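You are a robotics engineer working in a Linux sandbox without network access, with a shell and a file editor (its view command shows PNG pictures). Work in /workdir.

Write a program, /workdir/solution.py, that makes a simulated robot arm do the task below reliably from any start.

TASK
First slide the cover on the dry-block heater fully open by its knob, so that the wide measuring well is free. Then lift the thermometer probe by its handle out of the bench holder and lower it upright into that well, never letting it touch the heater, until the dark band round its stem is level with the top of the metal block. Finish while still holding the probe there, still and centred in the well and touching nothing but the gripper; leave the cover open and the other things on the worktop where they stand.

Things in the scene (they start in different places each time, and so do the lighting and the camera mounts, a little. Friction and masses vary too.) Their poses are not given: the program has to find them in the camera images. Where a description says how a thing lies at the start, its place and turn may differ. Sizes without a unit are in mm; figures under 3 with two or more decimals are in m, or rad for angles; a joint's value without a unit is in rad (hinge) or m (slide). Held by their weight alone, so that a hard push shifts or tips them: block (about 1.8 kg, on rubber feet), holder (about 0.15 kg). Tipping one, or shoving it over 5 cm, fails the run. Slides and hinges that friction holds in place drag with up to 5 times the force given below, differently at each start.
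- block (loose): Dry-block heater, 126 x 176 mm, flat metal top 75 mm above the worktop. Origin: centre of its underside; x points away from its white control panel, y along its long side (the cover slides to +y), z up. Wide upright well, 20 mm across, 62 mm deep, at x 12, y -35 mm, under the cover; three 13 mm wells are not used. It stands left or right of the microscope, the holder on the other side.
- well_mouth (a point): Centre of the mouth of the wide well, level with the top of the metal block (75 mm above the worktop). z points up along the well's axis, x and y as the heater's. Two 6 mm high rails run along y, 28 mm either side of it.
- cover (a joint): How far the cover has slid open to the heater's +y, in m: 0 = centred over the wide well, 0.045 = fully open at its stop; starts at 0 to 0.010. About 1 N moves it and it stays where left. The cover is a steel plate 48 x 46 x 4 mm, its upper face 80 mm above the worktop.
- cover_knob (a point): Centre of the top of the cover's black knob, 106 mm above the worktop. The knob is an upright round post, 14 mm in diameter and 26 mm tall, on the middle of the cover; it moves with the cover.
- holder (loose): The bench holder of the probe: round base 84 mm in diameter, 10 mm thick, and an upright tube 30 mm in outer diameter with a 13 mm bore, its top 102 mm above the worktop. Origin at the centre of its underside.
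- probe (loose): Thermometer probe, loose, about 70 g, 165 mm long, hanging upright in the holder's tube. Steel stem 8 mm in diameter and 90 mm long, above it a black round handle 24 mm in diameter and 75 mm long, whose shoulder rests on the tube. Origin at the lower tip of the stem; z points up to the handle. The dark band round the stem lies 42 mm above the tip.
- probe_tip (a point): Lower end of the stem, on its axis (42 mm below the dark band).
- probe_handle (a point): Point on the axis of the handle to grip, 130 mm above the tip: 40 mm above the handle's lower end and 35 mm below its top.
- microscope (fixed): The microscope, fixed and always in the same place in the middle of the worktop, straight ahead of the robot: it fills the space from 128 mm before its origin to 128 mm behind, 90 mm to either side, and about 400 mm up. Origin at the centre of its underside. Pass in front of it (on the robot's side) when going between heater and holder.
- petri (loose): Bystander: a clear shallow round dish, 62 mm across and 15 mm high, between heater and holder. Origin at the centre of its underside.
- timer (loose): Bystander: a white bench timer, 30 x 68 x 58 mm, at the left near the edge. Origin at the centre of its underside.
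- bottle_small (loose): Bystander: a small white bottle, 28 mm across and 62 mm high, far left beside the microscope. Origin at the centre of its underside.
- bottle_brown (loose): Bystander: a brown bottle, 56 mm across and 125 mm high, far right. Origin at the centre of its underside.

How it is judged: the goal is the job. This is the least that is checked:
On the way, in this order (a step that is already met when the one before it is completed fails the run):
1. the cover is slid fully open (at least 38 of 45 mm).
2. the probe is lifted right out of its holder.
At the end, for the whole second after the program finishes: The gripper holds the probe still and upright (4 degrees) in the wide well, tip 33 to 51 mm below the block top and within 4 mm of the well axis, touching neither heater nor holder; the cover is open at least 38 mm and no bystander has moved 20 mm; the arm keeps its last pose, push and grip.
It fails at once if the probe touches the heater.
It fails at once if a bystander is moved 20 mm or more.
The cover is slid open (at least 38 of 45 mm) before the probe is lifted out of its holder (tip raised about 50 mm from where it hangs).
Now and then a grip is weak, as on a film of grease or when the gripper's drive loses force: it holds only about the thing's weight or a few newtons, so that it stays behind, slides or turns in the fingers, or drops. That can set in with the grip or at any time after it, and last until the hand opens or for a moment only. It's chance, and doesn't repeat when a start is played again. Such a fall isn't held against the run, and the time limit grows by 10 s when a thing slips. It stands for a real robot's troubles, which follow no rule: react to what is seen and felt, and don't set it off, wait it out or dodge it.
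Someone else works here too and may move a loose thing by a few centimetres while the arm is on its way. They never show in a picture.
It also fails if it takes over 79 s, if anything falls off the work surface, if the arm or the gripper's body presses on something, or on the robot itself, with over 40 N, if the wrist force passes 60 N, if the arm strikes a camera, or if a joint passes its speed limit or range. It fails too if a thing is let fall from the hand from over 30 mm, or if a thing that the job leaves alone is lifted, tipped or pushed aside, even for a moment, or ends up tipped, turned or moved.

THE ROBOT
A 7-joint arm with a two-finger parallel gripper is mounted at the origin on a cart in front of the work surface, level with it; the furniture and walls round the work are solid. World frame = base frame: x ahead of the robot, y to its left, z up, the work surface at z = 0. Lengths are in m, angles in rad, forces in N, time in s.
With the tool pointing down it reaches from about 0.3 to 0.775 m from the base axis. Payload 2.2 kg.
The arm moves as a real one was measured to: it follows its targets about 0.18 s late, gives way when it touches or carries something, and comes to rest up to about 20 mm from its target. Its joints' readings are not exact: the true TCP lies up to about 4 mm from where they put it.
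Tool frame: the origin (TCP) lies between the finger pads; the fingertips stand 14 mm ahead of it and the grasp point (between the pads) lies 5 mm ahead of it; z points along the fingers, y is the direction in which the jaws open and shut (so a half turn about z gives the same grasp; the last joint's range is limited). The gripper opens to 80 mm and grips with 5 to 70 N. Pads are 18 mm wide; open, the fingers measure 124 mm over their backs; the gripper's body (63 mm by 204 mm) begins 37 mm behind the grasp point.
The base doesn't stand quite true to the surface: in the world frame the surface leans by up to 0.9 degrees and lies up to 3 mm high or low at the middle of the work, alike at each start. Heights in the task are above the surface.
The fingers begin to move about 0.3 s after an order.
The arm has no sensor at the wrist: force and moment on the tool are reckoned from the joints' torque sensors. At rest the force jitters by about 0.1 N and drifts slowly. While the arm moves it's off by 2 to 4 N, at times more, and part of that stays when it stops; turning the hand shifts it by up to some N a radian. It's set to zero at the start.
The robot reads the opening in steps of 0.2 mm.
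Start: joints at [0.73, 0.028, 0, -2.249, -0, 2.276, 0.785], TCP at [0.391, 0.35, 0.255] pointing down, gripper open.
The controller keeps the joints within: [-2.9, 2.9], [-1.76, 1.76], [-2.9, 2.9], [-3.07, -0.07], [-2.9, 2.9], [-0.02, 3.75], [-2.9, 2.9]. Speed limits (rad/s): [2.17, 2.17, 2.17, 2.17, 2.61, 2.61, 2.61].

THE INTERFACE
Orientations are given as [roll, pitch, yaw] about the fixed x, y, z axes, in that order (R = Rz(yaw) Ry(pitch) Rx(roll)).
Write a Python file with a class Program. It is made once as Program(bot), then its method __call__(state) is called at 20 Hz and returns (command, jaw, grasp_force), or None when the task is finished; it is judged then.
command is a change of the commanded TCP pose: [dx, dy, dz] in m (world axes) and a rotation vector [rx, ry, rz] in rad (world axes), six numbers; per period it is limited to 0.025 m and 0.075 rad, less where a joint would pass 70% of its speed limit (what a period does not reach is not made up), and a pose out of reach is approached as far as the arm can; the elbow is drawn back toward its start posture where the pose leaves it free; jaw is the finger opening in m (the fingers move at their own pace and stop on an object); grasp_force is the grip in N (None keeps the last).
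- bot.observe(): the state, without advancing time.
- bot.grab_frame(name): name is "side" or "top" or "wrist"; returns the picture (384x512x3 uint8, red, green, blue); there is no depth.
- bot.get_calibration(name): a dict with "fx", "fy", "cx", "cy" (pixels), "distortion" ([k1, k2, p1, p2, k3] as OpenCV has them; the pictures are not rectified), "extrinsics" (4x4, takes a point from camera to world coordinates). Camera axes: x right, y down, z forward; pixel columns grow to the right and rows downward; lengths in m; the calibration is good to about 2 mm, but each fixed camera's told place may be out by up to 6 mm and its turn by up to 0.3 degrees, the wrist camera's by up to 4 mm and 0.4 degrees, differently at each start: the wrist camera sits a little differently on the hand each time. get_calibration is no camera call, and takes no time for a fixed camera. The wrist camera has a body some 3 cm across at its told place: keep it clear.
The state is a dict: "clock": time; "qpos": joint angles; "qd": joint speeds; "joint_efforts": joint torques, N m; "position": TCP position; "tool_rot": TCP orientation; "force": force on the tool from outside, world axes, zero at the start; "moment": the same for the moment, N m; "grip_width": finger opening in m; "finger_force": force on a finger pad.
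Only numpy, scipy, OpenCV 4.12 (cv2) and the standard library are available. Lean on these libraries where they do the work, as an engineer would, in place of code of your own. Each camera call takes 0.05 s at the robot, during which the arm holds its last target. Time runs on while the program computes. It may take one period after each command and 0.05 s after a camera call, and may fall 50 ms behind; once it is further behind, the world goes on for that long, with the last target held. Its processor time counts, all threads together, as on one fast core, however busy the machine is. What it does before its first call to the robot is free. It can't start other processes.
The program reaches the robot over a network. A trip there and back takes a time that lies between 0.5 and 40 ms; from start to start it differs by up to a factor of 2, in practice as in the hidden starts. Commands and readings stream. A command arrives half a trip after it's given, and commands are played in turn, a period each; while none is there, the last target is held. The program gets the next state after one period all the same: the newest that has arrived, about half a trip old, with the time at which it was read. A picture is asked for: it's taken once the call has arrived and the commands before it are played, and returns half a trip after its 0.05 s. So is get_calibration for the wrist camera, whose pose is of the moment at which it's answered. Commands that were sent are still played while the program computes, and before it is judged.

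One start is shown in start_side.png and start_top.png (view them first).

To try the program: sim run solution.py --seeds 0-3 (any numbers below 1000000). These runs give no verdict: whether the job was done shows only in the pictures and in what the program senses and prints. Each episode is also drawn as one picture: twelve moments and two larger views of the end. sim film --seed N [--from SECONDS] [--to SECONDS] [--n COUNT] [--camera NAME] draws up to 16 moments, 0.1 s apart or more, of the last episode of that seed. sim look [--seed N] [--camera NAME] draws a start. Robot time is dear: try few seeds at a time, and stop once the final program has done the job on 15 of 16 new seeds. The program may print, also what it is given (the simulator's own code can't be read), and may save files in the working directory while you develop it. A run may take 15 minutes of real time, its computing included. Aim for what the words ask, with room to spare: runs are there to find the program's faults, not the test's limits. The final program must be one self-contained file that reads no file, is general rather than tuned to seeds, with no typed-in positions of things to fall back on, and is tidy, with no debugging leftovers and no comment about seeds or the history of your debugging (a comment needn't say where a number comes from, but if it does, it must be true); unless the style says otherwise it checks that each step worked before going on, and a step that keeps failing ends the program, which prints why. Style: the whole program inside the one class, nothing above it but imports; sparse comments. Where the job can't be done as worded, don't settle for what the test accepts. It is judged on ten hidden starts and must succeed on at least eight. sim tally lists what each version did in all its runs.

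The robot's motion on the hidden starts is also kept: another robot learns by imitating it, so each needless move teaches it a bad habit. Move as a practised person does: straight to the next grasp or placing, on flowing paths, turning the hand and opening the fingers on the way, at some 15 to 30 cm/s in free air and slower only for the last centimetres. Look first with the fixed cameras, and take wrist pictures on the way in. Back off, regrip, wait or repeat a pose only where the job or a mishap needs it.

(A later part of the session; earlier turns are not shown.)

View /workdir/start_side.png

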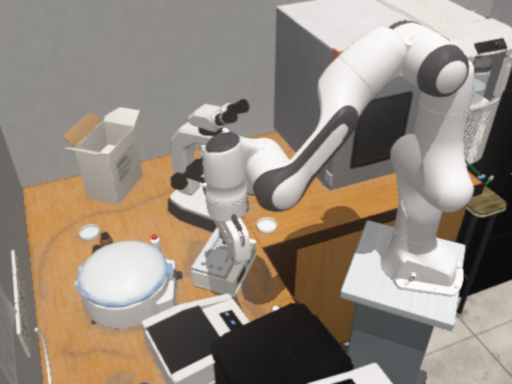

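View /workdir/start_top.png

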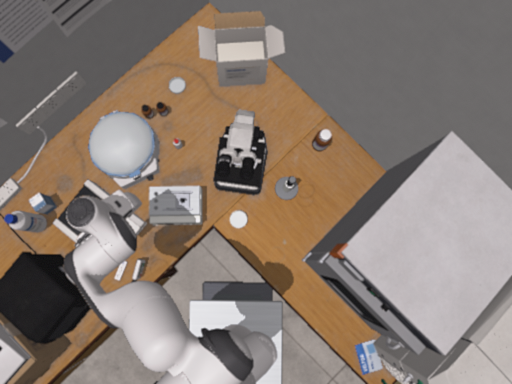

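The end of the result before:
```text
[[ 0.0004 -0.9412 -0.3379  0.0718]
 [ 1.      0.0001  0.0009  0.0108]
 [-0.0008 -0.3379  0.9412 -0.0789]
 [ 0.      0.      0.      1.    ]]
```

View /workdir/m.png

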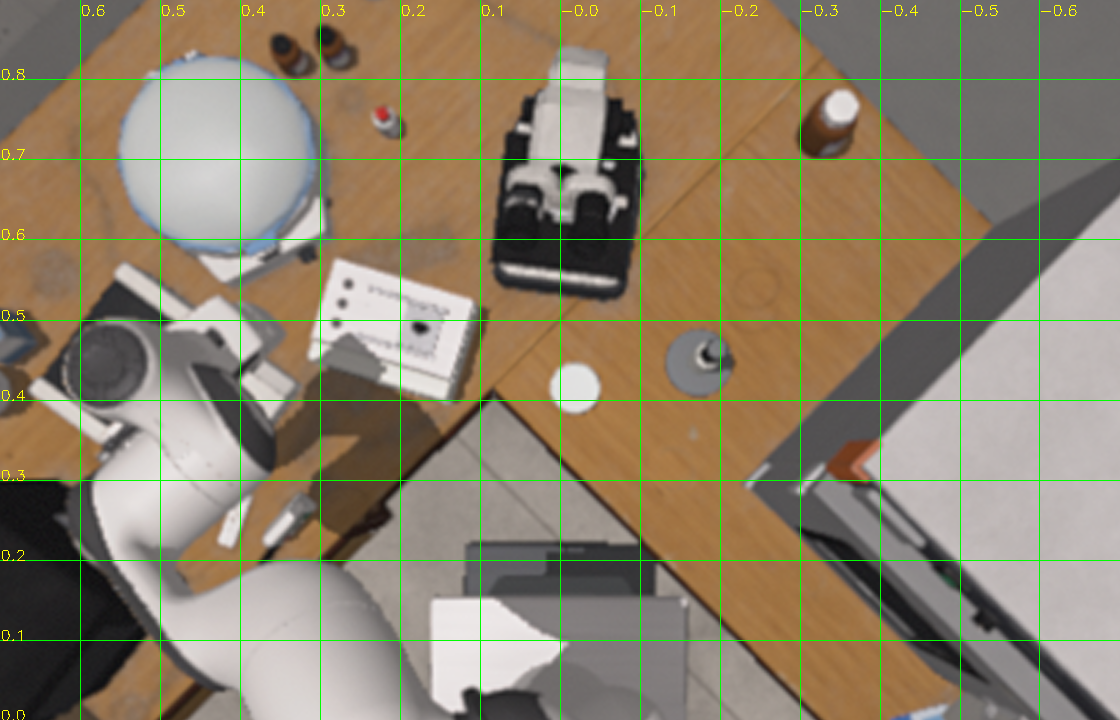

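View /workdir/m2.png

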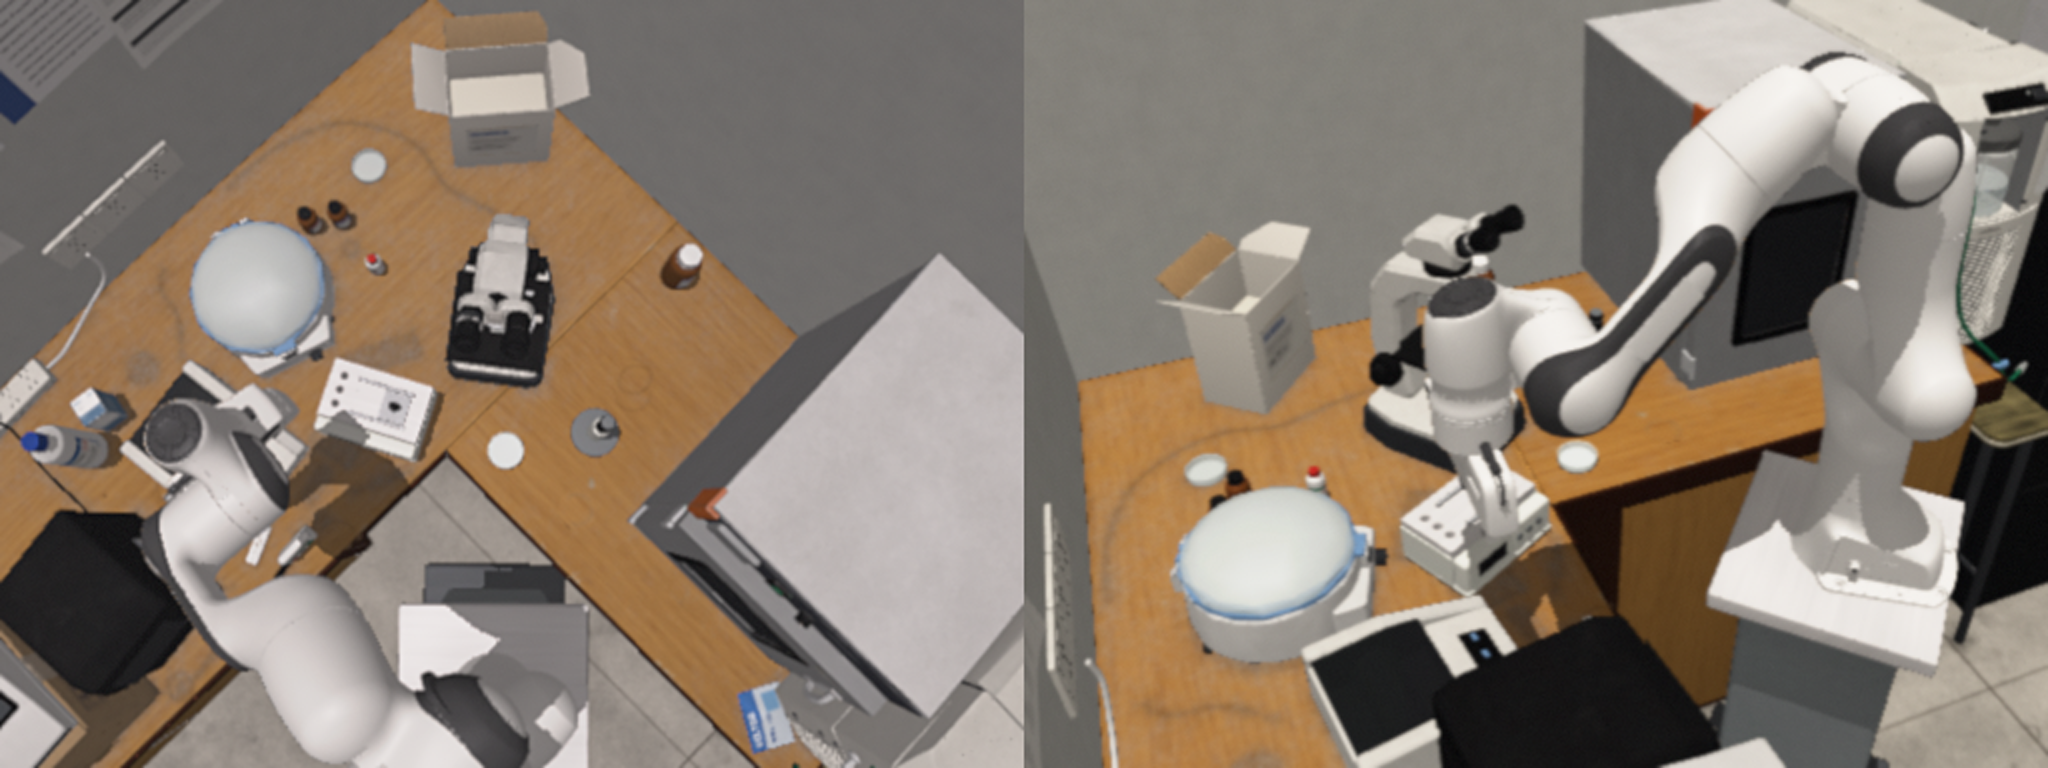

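```bash
cd /workdir; python3 -c "
from u import *
D=pickle.load(open('d/g_1799216453661574306.pkl','rb'))
t,s=D['top'][1],D['side'][1]
f=lambda a,b:tri([(t,np.array(a)/2),(s,(np.array(b)-[1024,0])/2)])
print('back top',f((939,254),(1585,21)))
print('front top',f((722,489),(1695,108)))
print('front bot',f((631,521),(1692,387)))
print('back bot',f((797,336),(1583,272)))
print('eyep',f((517,348),(1518,216)),f((467,345),(1492,236)))
print('centrifuge',f((258,286),(1295,545)))
print(hit(t,np.array([[631,521],[797,336],[450,378],[540,386]])/2,0), hit(s,(np.array([[1692,387],[1583,272]])-[1024,0])/2,0))
cv2.imwrite('m2.png',cv2.resize(np.hstack([D['top'][0][110:384,290:512],D['side'][0][0:274,250:512]])[...,::-1],None,fx=4,fy=4,interpolation=cv2.INTER_CUBIC))
"
for s in $(seq 24 79); do p=$(sim look --seed $s --camera top | cut -d' ' -f2); mv $p tops/$s.png; done
python3 -c "
import cv2,numpy as np
I=[cv2.putText(cv2.imread(f'tops/{i}.png')[110:280,110:380].copy(),str(i),(2,15),0,.5,(0,0,255)) for i in range(24,80)]
cv2.imwrite('m.png',np.vstack([np.hstack(I[i:i+7]) for i in range(0,56,7)]))"
```

View /workdir/m.png

View /workdir/m2.png

```text
back top [ 0.6187 -0.5474  0.4805]
front top [ 0.3376 -0.2634  0.4837]
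front bot [ 0.2916 -0.2329  0.0157]
back bot [ 0.616  -0.55   -0.0213]
eyep [ 0.5141 -0.0334  0.3912] [0.5201 0.0309 0.3923]
centrifuge [0.6624 0.3879 0.095 ]
[[ 0.293  -0.2348  0.    ]
 [ 0.6176 -0.5403  0.    ]
 [ 0.5401  0.0776  0.    ]
 [ 0.5263 -0.0796  0.    ]] [[ 0.2944 -0.2532  0.    ]
 [ 0.5976 -0.5194  0.    ]]
```

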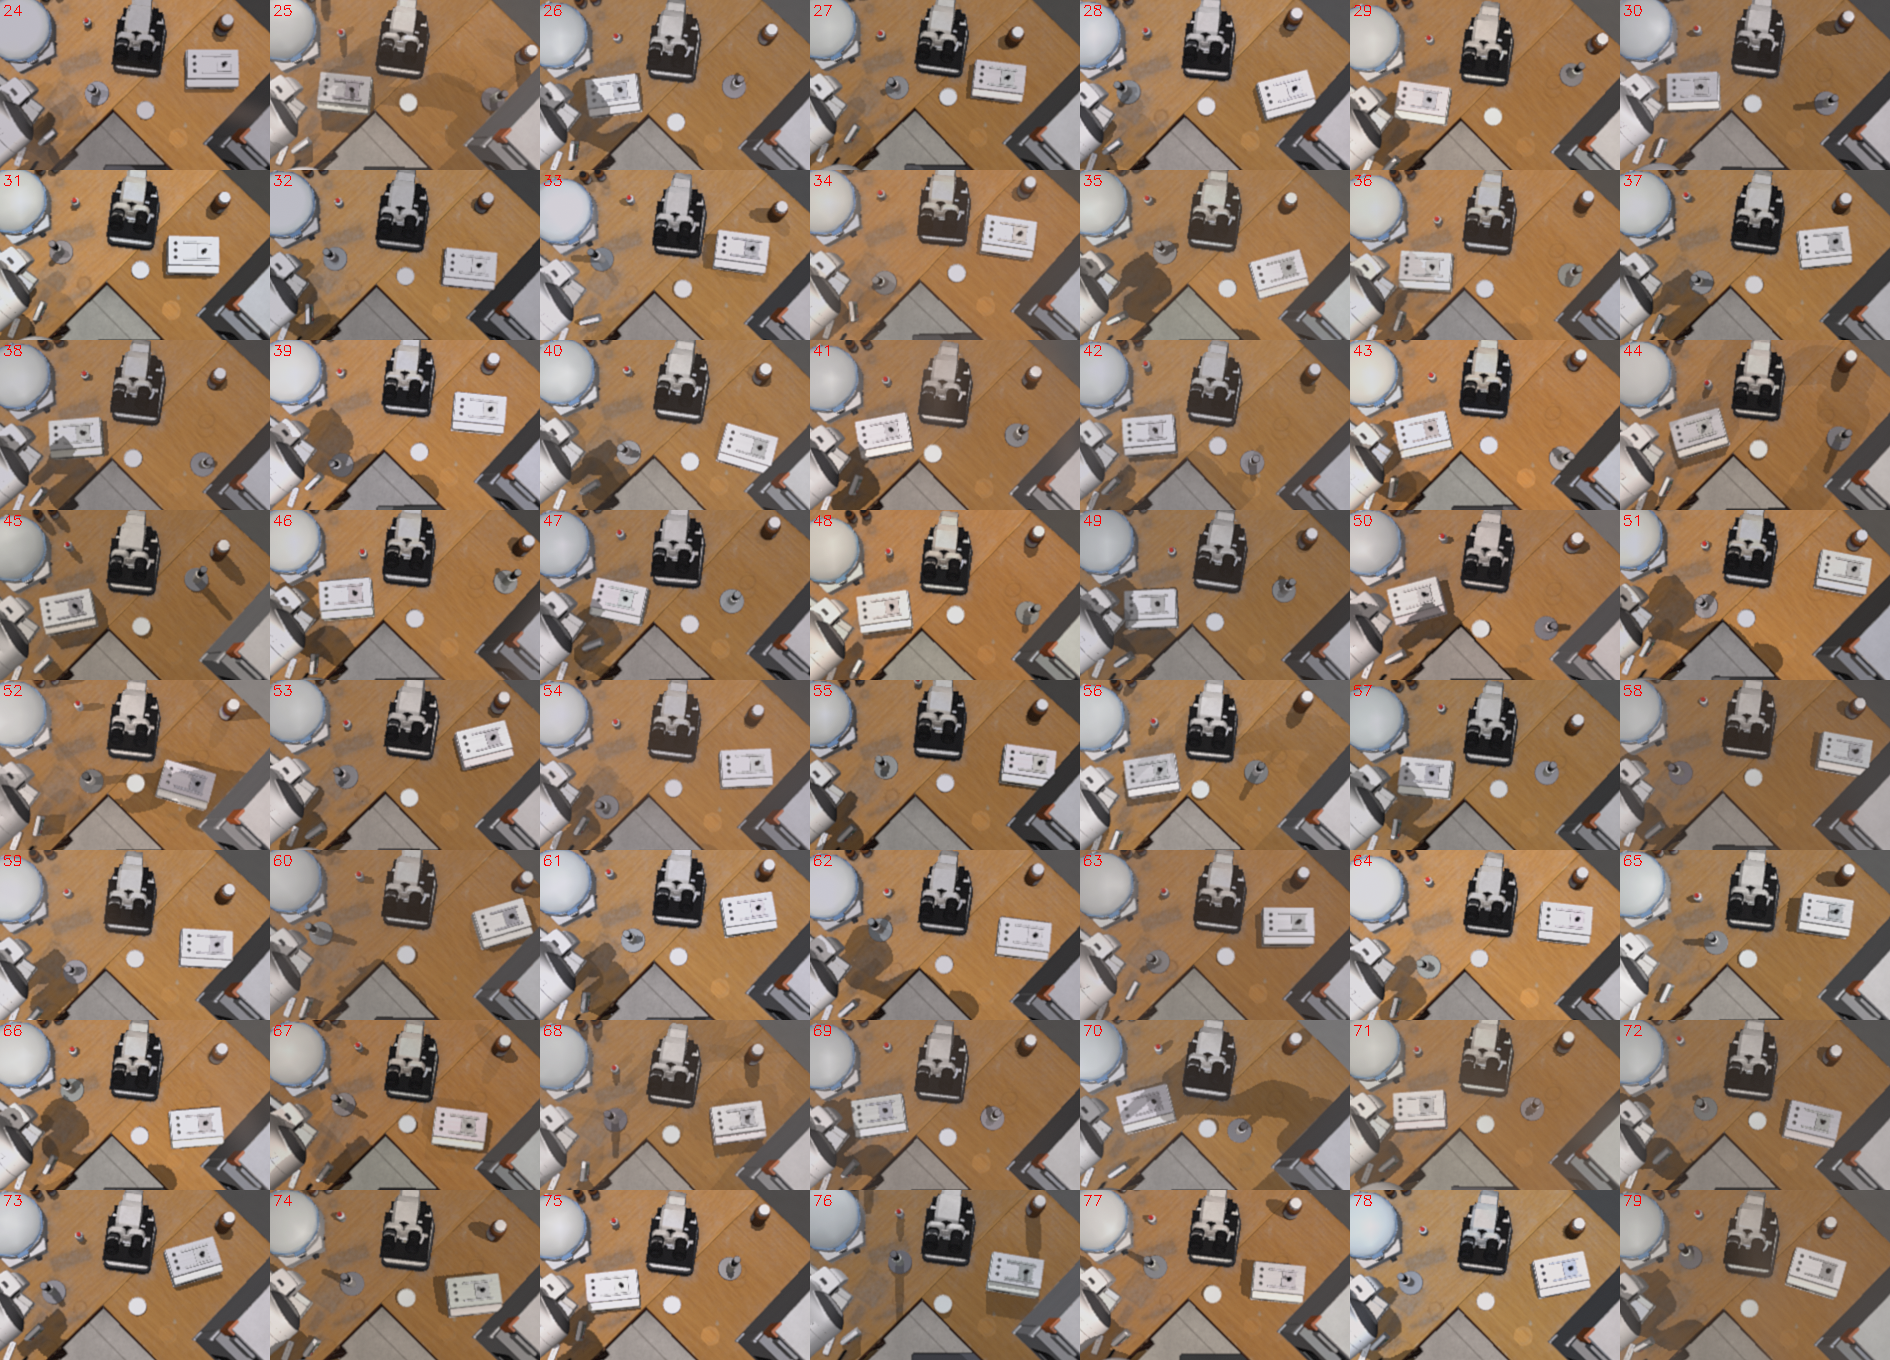

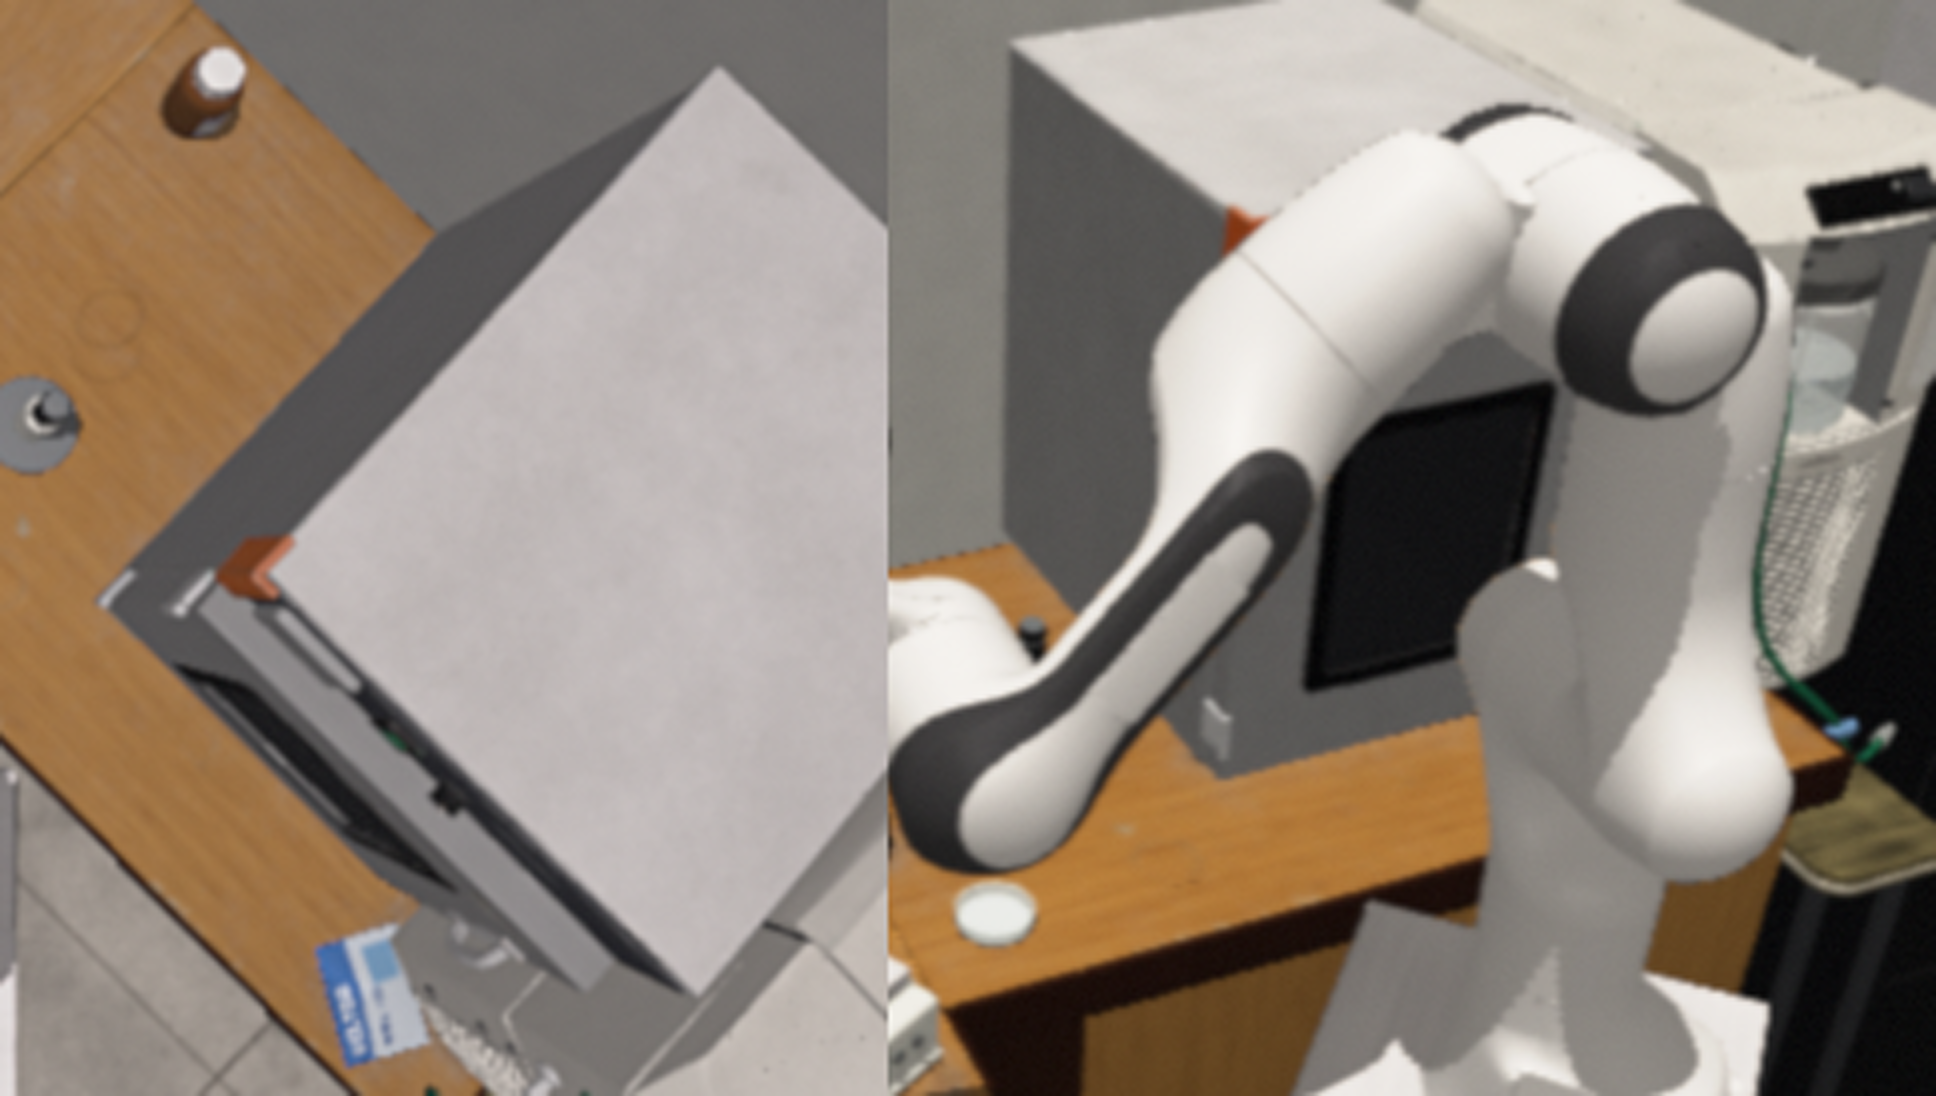

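```bash
cd /workdir; cat > ex1.py <<'E'
import numpy as np, pickle, time
from scipy.spatial.transform import Rotation as Ro
class Program:
    def __init__(s,bot):
        s.b=bot;s.g=s.run();s.log=[];s.pics=[];s.jaw=.08
    def __call__(s,st):
        s.st=st
        r=next(s.g,None)
        s.log.append((st,s.p.copy(),s.yaw))
        if r is None: pickle.dump((s.log,s.pics),open('d/ex1.pkl','wb'))
        return r
    def pic(s,cal=True):
        t0=s.b.observe()['clock'];im=s.b.grab_frame('wrist');s1=s.b.observe()
        c=s.b.get_calibration('wrist') if cal else None
        s.pics.append((im,c,t0,s1,s.b.observe()['clock']))
    def move(s,p,yaw,T,every=0,cal=False):
        p0=s.p.copy();y0=s.yaw;n=int(T*20)
        for i in range(1,n+1):
            u=i/n;u=u*u*(3-2*u);q=p0+(np.array(p)-p0)*u;y=y0+(yaw-y0)*u
            d=np.r_[q-s.p,0,0,y-s.yaw];s.p=q;s.yaw=y
            yield d,s.jaw,20
            if every and i%every==0:s.pic(cal)
    def wait(s,T):
        yield from s.move(s.p,s.yaw,T)
    def run(s):
        s.p=s.st['position'].copy();s.yaw=.73
        s.pic()
        yield from s.move([.48,.165,.2],.73,1.5,4);yield from s.wait(1.5);s.pic()
        yield from s.move([.48,.165,.14],.73,.8,4);yield from s.wait(1.);s.pic()
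        for d in([.01,0,0],[-.01,0,0],[0,.01,0],[0,-.01,0],[0,0,.01]):
            yield from s.move(s.p+d,.73,1.);yield from s.wait(.5);s.pic()
        yield from s.move([.42,.12,.26],.73,1.);
        s.jaw=.05
        yield from s.move([.42,-.1,.26],.3,1.3,4,True);
        yield from s.move([.447,-.172,.25],.3,.8,4);yield from s.wait(1.);s.pic()
        yield from s.move([.447,-.172,.21],.3,.8,4);yield from s.wait(1.);s.pic()
E
sim run ex1.py --seeds 0; python3 -c "
from u import *
log,pics=pickle.load(open('d/ex1.pkl','rb'))
for st,p,y in log[::3]: print('%.3f'%st['clock'],p*1000,(st['position']-p)*1000,(Ro.from_euler('xyz',st['tool_rot'])*Ro.from_euler('xyz',[np.pi,0,y]).inv()).as_rotvec()*57.3,st['force'].round(1),'%.4f'%st['grip_width'])
for im,c,t0,s1,t2 in pics: print(t0,s1['clock'],t2,c is not None)
I=[p[0][...,::-1] for p in pics];I=[I[i] for i in (0,3,5,8,13,19,22,24,27,29,31,34)]
cv2.imwrite('m.png',np.vstack([np.hstack(I[i:i+4]) for i in range(0,12,4)]))
" | sed -E 's/(\.[0-9]{2})[0-9]{1,2}([] ])/\1\2/g'
```

View /workdir/m.png

```text
seed 0: ran (22.74 s)
  peaks (forces smoothed over 0.04 s; joint_speed as a share of its limit): {'wrist_N': 1.35, 'joint_speed': 0.3}
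seed 0 drawn, picture: /workdir/pics/film_3_0.png
1 run
0.00 [391.07 349.11 252.06] [-0.29  0.60   0.17] [-0.18  0.20 -0.00] [0. 0. 0.] 0.0806
0.24 [395.11 340.74 249.69] [-4.33  8.97  2.53] [-0.18  0.20 -0.00] [-0.  -0.1  0. ] 0.0806
0.47 [403.08 324.24   245.03] [-10.96  22.13    5.87] [-0.30  0.33 -0.36] [-0.5  0.3 -0.6] 0.0801
0.70 [413.91 301.82 238.69] [-13.85  30.17   7.02] [-0.42  0.43 -0.85] [-1.1  1.1 -0.7] 0.0799
0.85 [426.52 275.72 231.31] [-18.63  42.11    9.94] [-0.47   0.48 -1.00] [-0.2  1.8  0.4] 0.0799
1.09 [439.84 248.13 223.50] [-17.39  41.09   9.39] [-0.49  0.51 -1.07  ] [ 0.   1.2 -0.3] 0.0799
1.31 [452.81 221.29 215.91] [-16.41   37.72   9.54] [-0.46  0.44 -1.00] [-0.5  0.8  0.2] 0.0799
1.55 [464.35 197.40 209.16] [-14.26  30.21   9.51] [-0.42  0.31 -0.92] [-0.8  1.4 -0.4] 0.0799
1.70 [473.39 178.68 203.86] [-15.62   31.57  10.30] [-0.49  0.32   -0.98] [-1.   2.4 -0.8] 0.0799
1.93 [478.86 167.35 200.66] [-9.92 18.97  6.55] [-0.63  0.28 -0.90] [ 0.7  2.  -1.5] 0.0799
2.16 [480. 165. 200.] [-4.29  5.95  2.38] [-0.73  0.26 -0.82] [-0.   2.8 -3.2] 0.0799
2.31 [480. 165. 200.] [-2.62  1.75  0.95] [-0.77  0.27 -0.82] [-1.2  3.2 -2.3] 0.0799
2.46 [480. 165. 200.] [-2.28   0.88  0.76] [-0.77  0.27 -0.84] [-1.3  3.2 -2.7] 0.0799
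2.61 [480. 165. 200.] [-2.21  0.72   0.75] [-0.76   0.27 -0.86] [-1.2  3.1 -2.7] 0.0799
2.76 [480. 165. 200.] [-2.20  0.68  0.72] [-0.74  0.28 -0.87] [-1.1  3.1 -2.8] 0.0799
2.91 [480. 165. 200.] [-2.20  0.68  0.70] [-0.72  0.29 -0.88] [-1.1  3.1 -2.7] 0.0799
3.06 [480. 165. 200.] [-2.21  0.72  0.67  ] [-0.69   0.30 -0.88 ] [-0.9  3.1 -2.8] 0.0799
3.21 [480. 165. 200.] [-2.23  0.77  0.64] [-0.67  0.31 -0.88] [-0.8  2.9 -2.8] 0.0799
3.36 [480. 165. 200.] [-2.24  0.82   0.62] [-0.64  0.32 -0.88] [-0.9  2.8 -2.6] 0.0799
3.51 [480. 165. 200.] [-2.25  0.86  0.59] [-0.62  0.33 -0.88] [-1.1  2.9 -2.7] 0.0799
3.66 [480.     165.     199.32] [-2.26  0.90  1.25] [-0.60  0.34 -0.88] [-1.   2.9 -2.7] 0.0799
3.91 [480.    165.    190.62] [-2.26  0.93  9.93 ] [-0.58  0.34 -0.89] [-1.1  2.8 -2.7] 0.0799
4.15 [480.     165.     175.59] [-1.45  1.17 20.69 ] [-0.56  0.20 -0.88] [-0.7  2.6 -1.3] 0.0799
4.38 [480.     165.     158.98] [-1.16  1.07 22.62] [-0.65  0.07 -0.85] [-1.3  0.9 -2.1] 0.0799
4.53 [480.     165.     145.53] [-1.33  0.84 23.98] [-0.80  0.16 -0.81] [-0.5  0.3  0.1] 0.0799
4.76 [480. 165. 140.] [-1.22  0.58 11.41] [-0.96  0.17 -0.74] [-1.2  0.4 -0.4] 0.0799
4.99 [480. 165. 140.] [-0.95  0.57  1.45] [-1.03  0.21 -0.70] [-1.6  0.5 -1. ] 0.0799
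5.14 [480. 165. 140.] [-1.04  0.54 -0.11 ] [-1.03  0.25 -0.71] [-1.6  0.3 -0.6] 0.0799
5.29 [480. 165. 140.] [-1.00  0.61 -0.10] [-1.00  0.25 -0.71] [-1.7  0.2 -0.2] 0.0799
5.44 [480. 165. 140.] [-1.01  0.66 -0.12] [-0.96  0.26 -0.72] [-1.7  0.1 -0.2] 0.0799
5.59 [480. 165. 140.] [-1.03  0.70 -0.13] [-0.93  0.27 -0.73] [-1.7  0.1 -0.4] 0.0799
5.74 [480. 165. 140.] [-1.05   0.75 -0.15] [-0.90  0.28  -0.73] [-1.6  0.  -0.3] 0.0799
5.89 [480.07 165.     140.    ] [-1.14  0.80 -0.17] [-0.88  0.29  -0.74] [-1.6  0.1 -0.5] 0.0799
6.15 [481.04 165.   140.  ] [-2.12  0.84 -0.18 ] [-0.84   0.30 -0.75] [-1.5  0.1 -0.5] 0.0799
6.30 [482.81 165.     140.    ] [-3.87  0.84 -0.19] [-0.82  0.30 -0.76] [-1.5  0.2 -0.6] 0.0799
6.45 [485. 165. 140.] [-5.89  0.58 -0.16] [-0.79  0.29 -0.80 ] [-1.5  0.4 -0.6] 0.0799
6.60 [487.18 165.     140.    ] [-7.78   0.07 -0.13] [-0.76  0.27 -0.84] [-1.6  0.5 -0.6] 0.0799
6.75 [488.96 165.   140.  ] [-9.21 -0.55  -0.08] [-0.74  0.25 -0.86] [-1.8  1.2 -0.8] 0.0799
6.90 [489.92 165.     140.    ] [-9.43 -0.99  0.30] [-0.70  0.19 -0.87] [-2.3  1.4 -1. ] 0.0799
7.05 [490. 165. 140.] [-8.22 -1.03  0.82 ] [-0.65  0.10 -0.88 ] [-2.7  1.  -1.7] 0.0799
7.20 [490. 165. 140.] [-7.43  -0.95  0.78 ] [-0.62  0.07 -0.89] [-2.8  1.5 -1.5] 0.0799
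7.35 [490. 165. 140.] [-7.28 -0.83  0.56] [-0.61  0.09 -0.89] [-2.6  1.2 -1.5] 0.0799
7.50 [489.92 165.     140.    ] [-7.22 -0.74  0.49] [-0.60  0.10 -0.89] [-2.5  1.  -1.5] 0.0799
7.75 [488.96 165.   140.  ] [-6.25   -0.71  0.50] [-0.57  0.10 -0.89] [-2.3  1.2 -1.6] 0.0799
7.90 [487.18 165.     140.    ] [-4.51  -0.60  0.50] [-0.56  0.11 -0.88 ] [-2.1  1.1 -1.6] 0.0799
8.05 [485. 165. 140.] [-2.44 -0.26  0.49] [-0.55  0.12 -0.85] [-1.8  1.  -1.6] 0.0799
8.20 [482.81 165.     140.    ] [-0.46  0.29  0.48] [-0.53  0.12 -0.79] [-1.7  0.7 -1.3] 0.0799
8.35 [481.04 165.   140.  ] [1.09 0.95 0.47] [-0.51  0.13 -0.72 ] [-1.7  0.2 -1. ] 0.0799
8.50 [480.07 165.     140.    ] [1.83 1.55 0.46] [-0.50  0.14 -0.65] [-1.5  0.4 -0.9] 0.0799
8.65 [480. 165. 140.] [1.35 1.86 0.15  ] [-0.50  0.19 -0.60] [-1.4  0.2 -0.9] 0.0799
8.80 [480. 165. 140.] [ 0.82  1.90 -0.22 ] [-0.51  0.25 -0.58] [-1.1  0.4 -0.8] 0.0799
8.95 [480. 165. 140.] [ 0.73  1.87 -0.29] [-0.50  0.26 -0.59] [-1.   0.4 -0.7] 0.0799
9.10 [480.     165.07 140.    ] [ 0.74  1.76 -0.30] [-0.50  0.26  -0.59] [-1.2  0.3 -0.7] 0.0799
9.36 [480.   166.04 140.  ] [ 0.73   0.82 -0.30] [-0.49  0.27 -0.60] [-1.1  0.3 -0.7] 0.0799
9.51 [480.     167.81 140.    ] [ 0.64  -0.70 -0.30] [-0.48  0.27 -0.57] [-1.   0.1 -0.9] 0.0799
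9.66 [480. 170. 140.] [ 0.32  -1.97 -0.30 ] [-0.46  0.28 -0.47] [-1.4 -0.7 -0.6] 0.0799
9.81 [480.     172.18 140.    ] [-0.17 -2.74 -0.32 ] [-0.43  0.29 -0.31] [-0.9 -1.1 -0.6] 0.0799
9.96 [480.   173.96 140.  ] [-0.74  -2.93 -0.32] [-0.39  0.30 -0.14] [-1.2 -2.   0. ] 0.0799
10.11 [480.     174.92 140.    ] [-1.26 -2.44 -0.33 ] [-0.36  0.31   0.02  ] [-1.  -1.3  0.1] 0.0799
10.26 [480. 175. 140.] [-1.65 -1.45 -0.33] [-0.34  0.32  0.13] [-0.8 -1.7 -0.1] 0.0799
10.41 [480. 175. 140.] [-1.82 -0.99 -0.34] [-0.33  0.33  0.18] [-0.8 -1.7  0.1] 0.0799
10.56 [480. 175. 140.] [-1.83 -0.96 -0.34] [-0.33  0.33   0.19 ] [-0.8 -1.6  0. ] 0.0799
10.71 [480.     174.92 140.    ] [-1.83  -0.88 -0.34] [-0.33  0.33  0.19 ] [-0.8 -1.6  0.1] 0.0799
10.97 [480.   173.96 140.  ] [-1.83  0.07 -0.34] [-0.33  0.33  0.19 ] [-0.7 -1.6  0.1] 0.0799
11.12 [480.     172.18 140.    ] [-1.83   1.85 -0.34] [-0.33  0.33  0.19] [-0.7 -1.6  0. ] 0.0799
11.27 [480. 170. 140.] [-1.82  4.01 -0.34] [-0.33  0.33  0.19] [-0.9 -1.5  0. ] 0.0799
11.42 [480.     167.81 140.    ] [-1.55  5.45 -0.34] [-0.33   0.33  0.10] [-1.  -0.8 -0.2] 0.0799
11.57 [480.   166.04 140.  ] [-0.94  5.52 -0.34] [-0.33  0.33 -0.10] [-1.1  0.4 -0.4] 0.0799
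11.72 [480.     165.07 140.    ] [-0.31  4.73 -0.34 ] [-0.33  0.33 -0.31] [-1.   0.8 -0.2] 0.0799
11.87 [480. 165. 140.] [ 0.12  3.57  -0.34  ] [-0.33   0.33 -0.46] [-0.8  1.  -0.6] 0.0799
12.02 [480. 165. 140.] [ 0.29  3.07 -0.34 ] [-0.33   0.33 -0.52] [-0.5  0.9 -0.7] 0.0799
12.17 [480. 165. 140.] [ 0.30   3.04 -0.33] [-0.33   0.33 -0.52] [-0.5  1.  -0.8] 0.0799
12.32 [480.     165.     140.07] [ 0.30  3.04 -0.41] [-0.33   0.33 -0.52] [-0.6  1.1 -0.7] 0.0799
12.58 [480.   165.   141.04] [ 0.30  3.04  -1.38] [-0.33  0.33  -0.52] [-0.5  1.1 -0.7] 0.0799
12.73 [480.     165.     142.81] [ 0.30  3.04 -3.15] [-0.33  0.33 -0.52] [-0.6  1.1 -0.7] 0.0799
12.88 [480. 165. 145.] [ 0.31   3.03 -5.34] [-0.33   0.33 -0.52] [-0.5  1.1 -0.7] 0.0799
13.03 [480.     165.     147.18] [ 0.32  3.00 -7.52] [-0.33  0.33 -0.52] [-0.4  1.  -0.7] 0.0799
13.18 [480.   165.   148.96] [ 0.33  2.98 -9.26] [-0.32  0.32 -0.53] [-0.5  1.1 -0.7] 0.0799
13.33 [480.     165.     149.92] [ 0.63  3.07  -9.42] [-0.29  0.24 -0.53] [-1.2  0.4 -1. ] 0.0799
13.48 [480. 165. 150.] [ 1.17  3.24 -7.98] [-0.23  0.08 -0.53] [-1.9  0.5 -1.3] 0.0799
13.63 [480. 165. 150.] [ 1.53  3.35 -6.98] [-0.19 -0.02  -0.53] [-1.7  0.1 -1.5] 0.0799
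13.78 [480. 165. 150.] [ 1.59  3.33 -6.84] [-0.19 -0.03 -0.54] [-1.6  0.2 -1.6] 0.0799
13.93 [479.56  164.67 150.79] [ 2.04  3.63 -7.64] [-0.19 -0.03 -0.54 ] [-1.7  0.2 -1.4] 0.0799
14.19 [473.76 160.32 161.44] [  7.87   7.94 -18.26] [-0.19 -0.03 -0.55] [-1.7  0.2 -1.5] 0.0799
14.34 [463.09  152.32 180.99] [ 19.12  15.58 -35.56] [-0.12 -0.21 -0.61] [-1.5  0.2 -2.4] 0.0799
14.49 [450.  142.5 205. ] [ 29.08  21.92 -49.39] [-0.12 -0.12 -0.85] [ 0.1  0.1 -2.4] 0.0799
14.64 [436.90  132.67 229.00] [ 33.66  24.51 -52.53] [-0.12  0.07 -0.98] [ 0.  -0.3 -3.7] 0.0799
14.79 [426.24 124.68 248.56] [ 32.12  23.15 -44.91] [-0.05  0.16 -1.02] [ 0.5  0.8 -2.7] 0.0799
14.94 [420.43  120.32 259.20] [ 24.45  18.01  -29.28 ] [ 0.07  0.12 -1.07] [ 0.6  0.6 -2. ] 0.0799
15.09 [420.     116.29 260.    ] [ 13.35  14.67 -10.57] [ 0.24 -0.03 -0.68] [-1.   0.4 -0. ] 0.0799
15.24 [420.     98.72 260.   ] [ 6.74 28.37 -1.81] [ 0.38 -0.30  1.19] [-1.   0.4  0.1] 0.0799
15.49 [420.      70.33 260.    ] [ 4.85 43.68 -4.20] [0.42 0.04 2.98] [-2.2  1.1 -0.2] 0.0715
15.75 [420.      35.18 260.    ] [ 7.22  46.59 -6.12] [0.32  0.27 3.56] [ 1.8  1.1 -0.9] 0.0508
16.00 [420.      -2.66 260.    ] [ 7.90 44.50 -5.56] [0.25  0.16 3.47] [ 0.2  2.  -0.2] 0.0499
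16.15 [420.    -39.16 260.   ] [ 7.54 59.44 -5.18] [0.34  0.09 5.30] [ 0.3  2.8 -1.3] 0.0499
16.41 [420.     -70.25 260.    ] [ 6.79 46.12 -5.22] [0.33 0.05 3.96] [ 0.1  1.  -1.1] 0.0499
16.67 [420.     -91.88 260.    ] [ 2.95  30.35 -5.80] [0.38 0.08 2.08] [ 1.6  0.3 -1.3] 0.0499
16.93 [ 420. -100.  260.] [-0.98 15.08 -5.93 ] [0.51  0.05 0.06 ] [ 3.2 -1.2 -1.6] 0.0499
17.08 [ 422.49 -106.64  259.07] [-4.53 14.64 -4.62 ] [ 0.54 -0.01 -0.75] [ 3.  -0.2  0.1] 0.0499
17.31 [ 428.54  -122.78  256.83] [-10.45  24.03  -0.80] [ 0.49 -0.22  -1.01] [ 2.4 -0.4 -1. ] 0.0499
17.46 [ 436.01 -142.71  254.06] [-16.92  36.71   3.16] [ 0.40 -0.37 -0.99] [ 1.7 -2.  -1.3] 0.0499
17.70 [ 442.78 -160.75    251.56] [-18.06  33.51   4.30 ] [ 0.11 -0.17 -0.90] [ 0.3 -0.4 -2.5] 0.0499
17.92 [ 446.69 -171.19  250.11] [-14.50  22.01   2.56] [-0.30  0.12 -0.74] [ 1.9  0.1 -1.5] 0.0499
18.15 [ 447. -172.  250.] [-9.03  8.24 -0.33] [-0.56  0.41   -0.68] [ 3.2  0.6 -0.4] 0.0499
18.30 [ 447. -172.  250.] [-7.15  4.38 -1.41] [-0.59  0.51 -0.71] [ 2.7 -0.1 -0.8] 0.0499
18.45 [ 447. -172.  250.] [-6.78   3.73  -1.52] [-0.59  0.51 -0.73] [ 2.2 -0.5 -0.7] 0.0499
18.60 [ 447. -172.  250.] [-6.71   3.75 -1.37] [-0.59  0.50 -0.73] [ 2.4 -0.6 -0.7] 0.0499
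18.75 [ 447. -172.  250.] [-6.68  3.78 -1.24] [-0.60  0.49 -0.73] [ 2.2 -0.5 -0.9] 0.0499
18.90 [ 447. -172.  250.] [-6.68    3.75 -1.13] [-0.61  0.48 -0.73] [ 2.5 -0.7 -1.1] 0.0499
19.05 [ 447. -172.  250.] [-6.67  3.73 -1.02] [-0.62  0.47 -0.73] [ 2.6 -0.8 -1.1] 0.0499
19.30 [ 447.     -172.      246.30] [-6.66  3.71  2.80] [-0.64  0.46 -0.73] [ 2.6 -0.7 -1.2] 0.0499
19.53 [ 447.     -172.      237.34] [-6.27  3.64 10.45] [-0.62  0.46 -0.73 ] [ 3.2 -0.6 -0.2] 0.0499
19.68 [ 447.     -172.      226.26] [-5.31  3.23 17.83] [-0.63  0.50 -0.73] [ 3.1 -0.3  1.5] 0.0499
19.90 [ 447.   -172.    216.25] [-2.73  2.19 17.18] [-0.66  0.59  -0.72] [ 3.1 -0.6  1.2] 0.0499
20.14 [ 447.     -172.      210.44] [-1.31  1.67 10.24] [-0.67  0.68 -0.71] [2.9 0.8 0.9] 0.0499
20.37 [ 447. -172.  210.] [-1.03  1.55  2.75] [-0.66  0.77  -0.70] [ 2.7 -1.1  0.6] 0.0499
20.52 [ 447. -172.  210.] [-1.01  1.48  1.15] [-0.66  0.82 -0.71] [ 3.6 -1.1  0.5] 0.0499
20.67 [ 447. -172.  210.] [-0.97  1.47  1.15] [-0.66  0.81 -0.71] [ 3.6 -1.   0.4] 0.0499
20.82 [ 447. -172.  210.] [-0.97  1.45  1.16] [-0.66   0.81 -0.71] [ 3.6 -1.   0.6] 0.0499
20.97 [ 447. -172.  210.] [-0.97  1.44   1.17] [-0.66  0.81 -0.71] [ 3.6 -0.9  0.5] 0.0499
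21.12 [ 447. -172.  210.] [-0.97  1.44  1.17] [-0.66  0.81 -0.71 ] [ 3.5 -1.   0.5] 0.0499
21.27 [ 447. -172.  210.] [-0.97  1.45   1.18] [-0.66   0.81 -0.71] [ 3.6 -0.9  0.5] 0.0499
0.0 0.06 0.09 True
0.29 0.37 0.37 False
0.57 0.65 0.65 False
0.85 0.94 0.94 False
1.14 1.21 1.21 False
1.41 1.5 1.5 False
1.7 1.78 1.78 False
1.98 2.06 2.06 False
3.66 3.74 3.76 True
3.96 4.05 4.05 False
4.25 4.33 4.33 False
4.53 4.61 4.61 False
4.81 4.89 4.89 False
5.89 5.97 6.0 True
7.5 7.58 7.60 True
9.10 9.18 9.21 True
10.71 10.8 10.82 True
12.32 12.4 12.43 True
13.93 14.01 14.04 True
15.24 15.31 15.34 True
15.54 15.62 15.65 True
15.85 15.93 15.95 True
16.15 16.23 16.26 True
16.46 16.55 16.57 True
16.77 16.85 16.88 True
17.18 17.26 17.26 False
17.46 17.55 17.55 False
17.75 17.82 17.82 False
18.02 18.1 18.1 False
19.1 19.18 19.20 True
19.40 19.48 19.48 False
19.68 19.75 19.75 False
19.95 20.04 20.04 False
20.24 20.32 20.32 False
21.32 21.40 21.43 True
```

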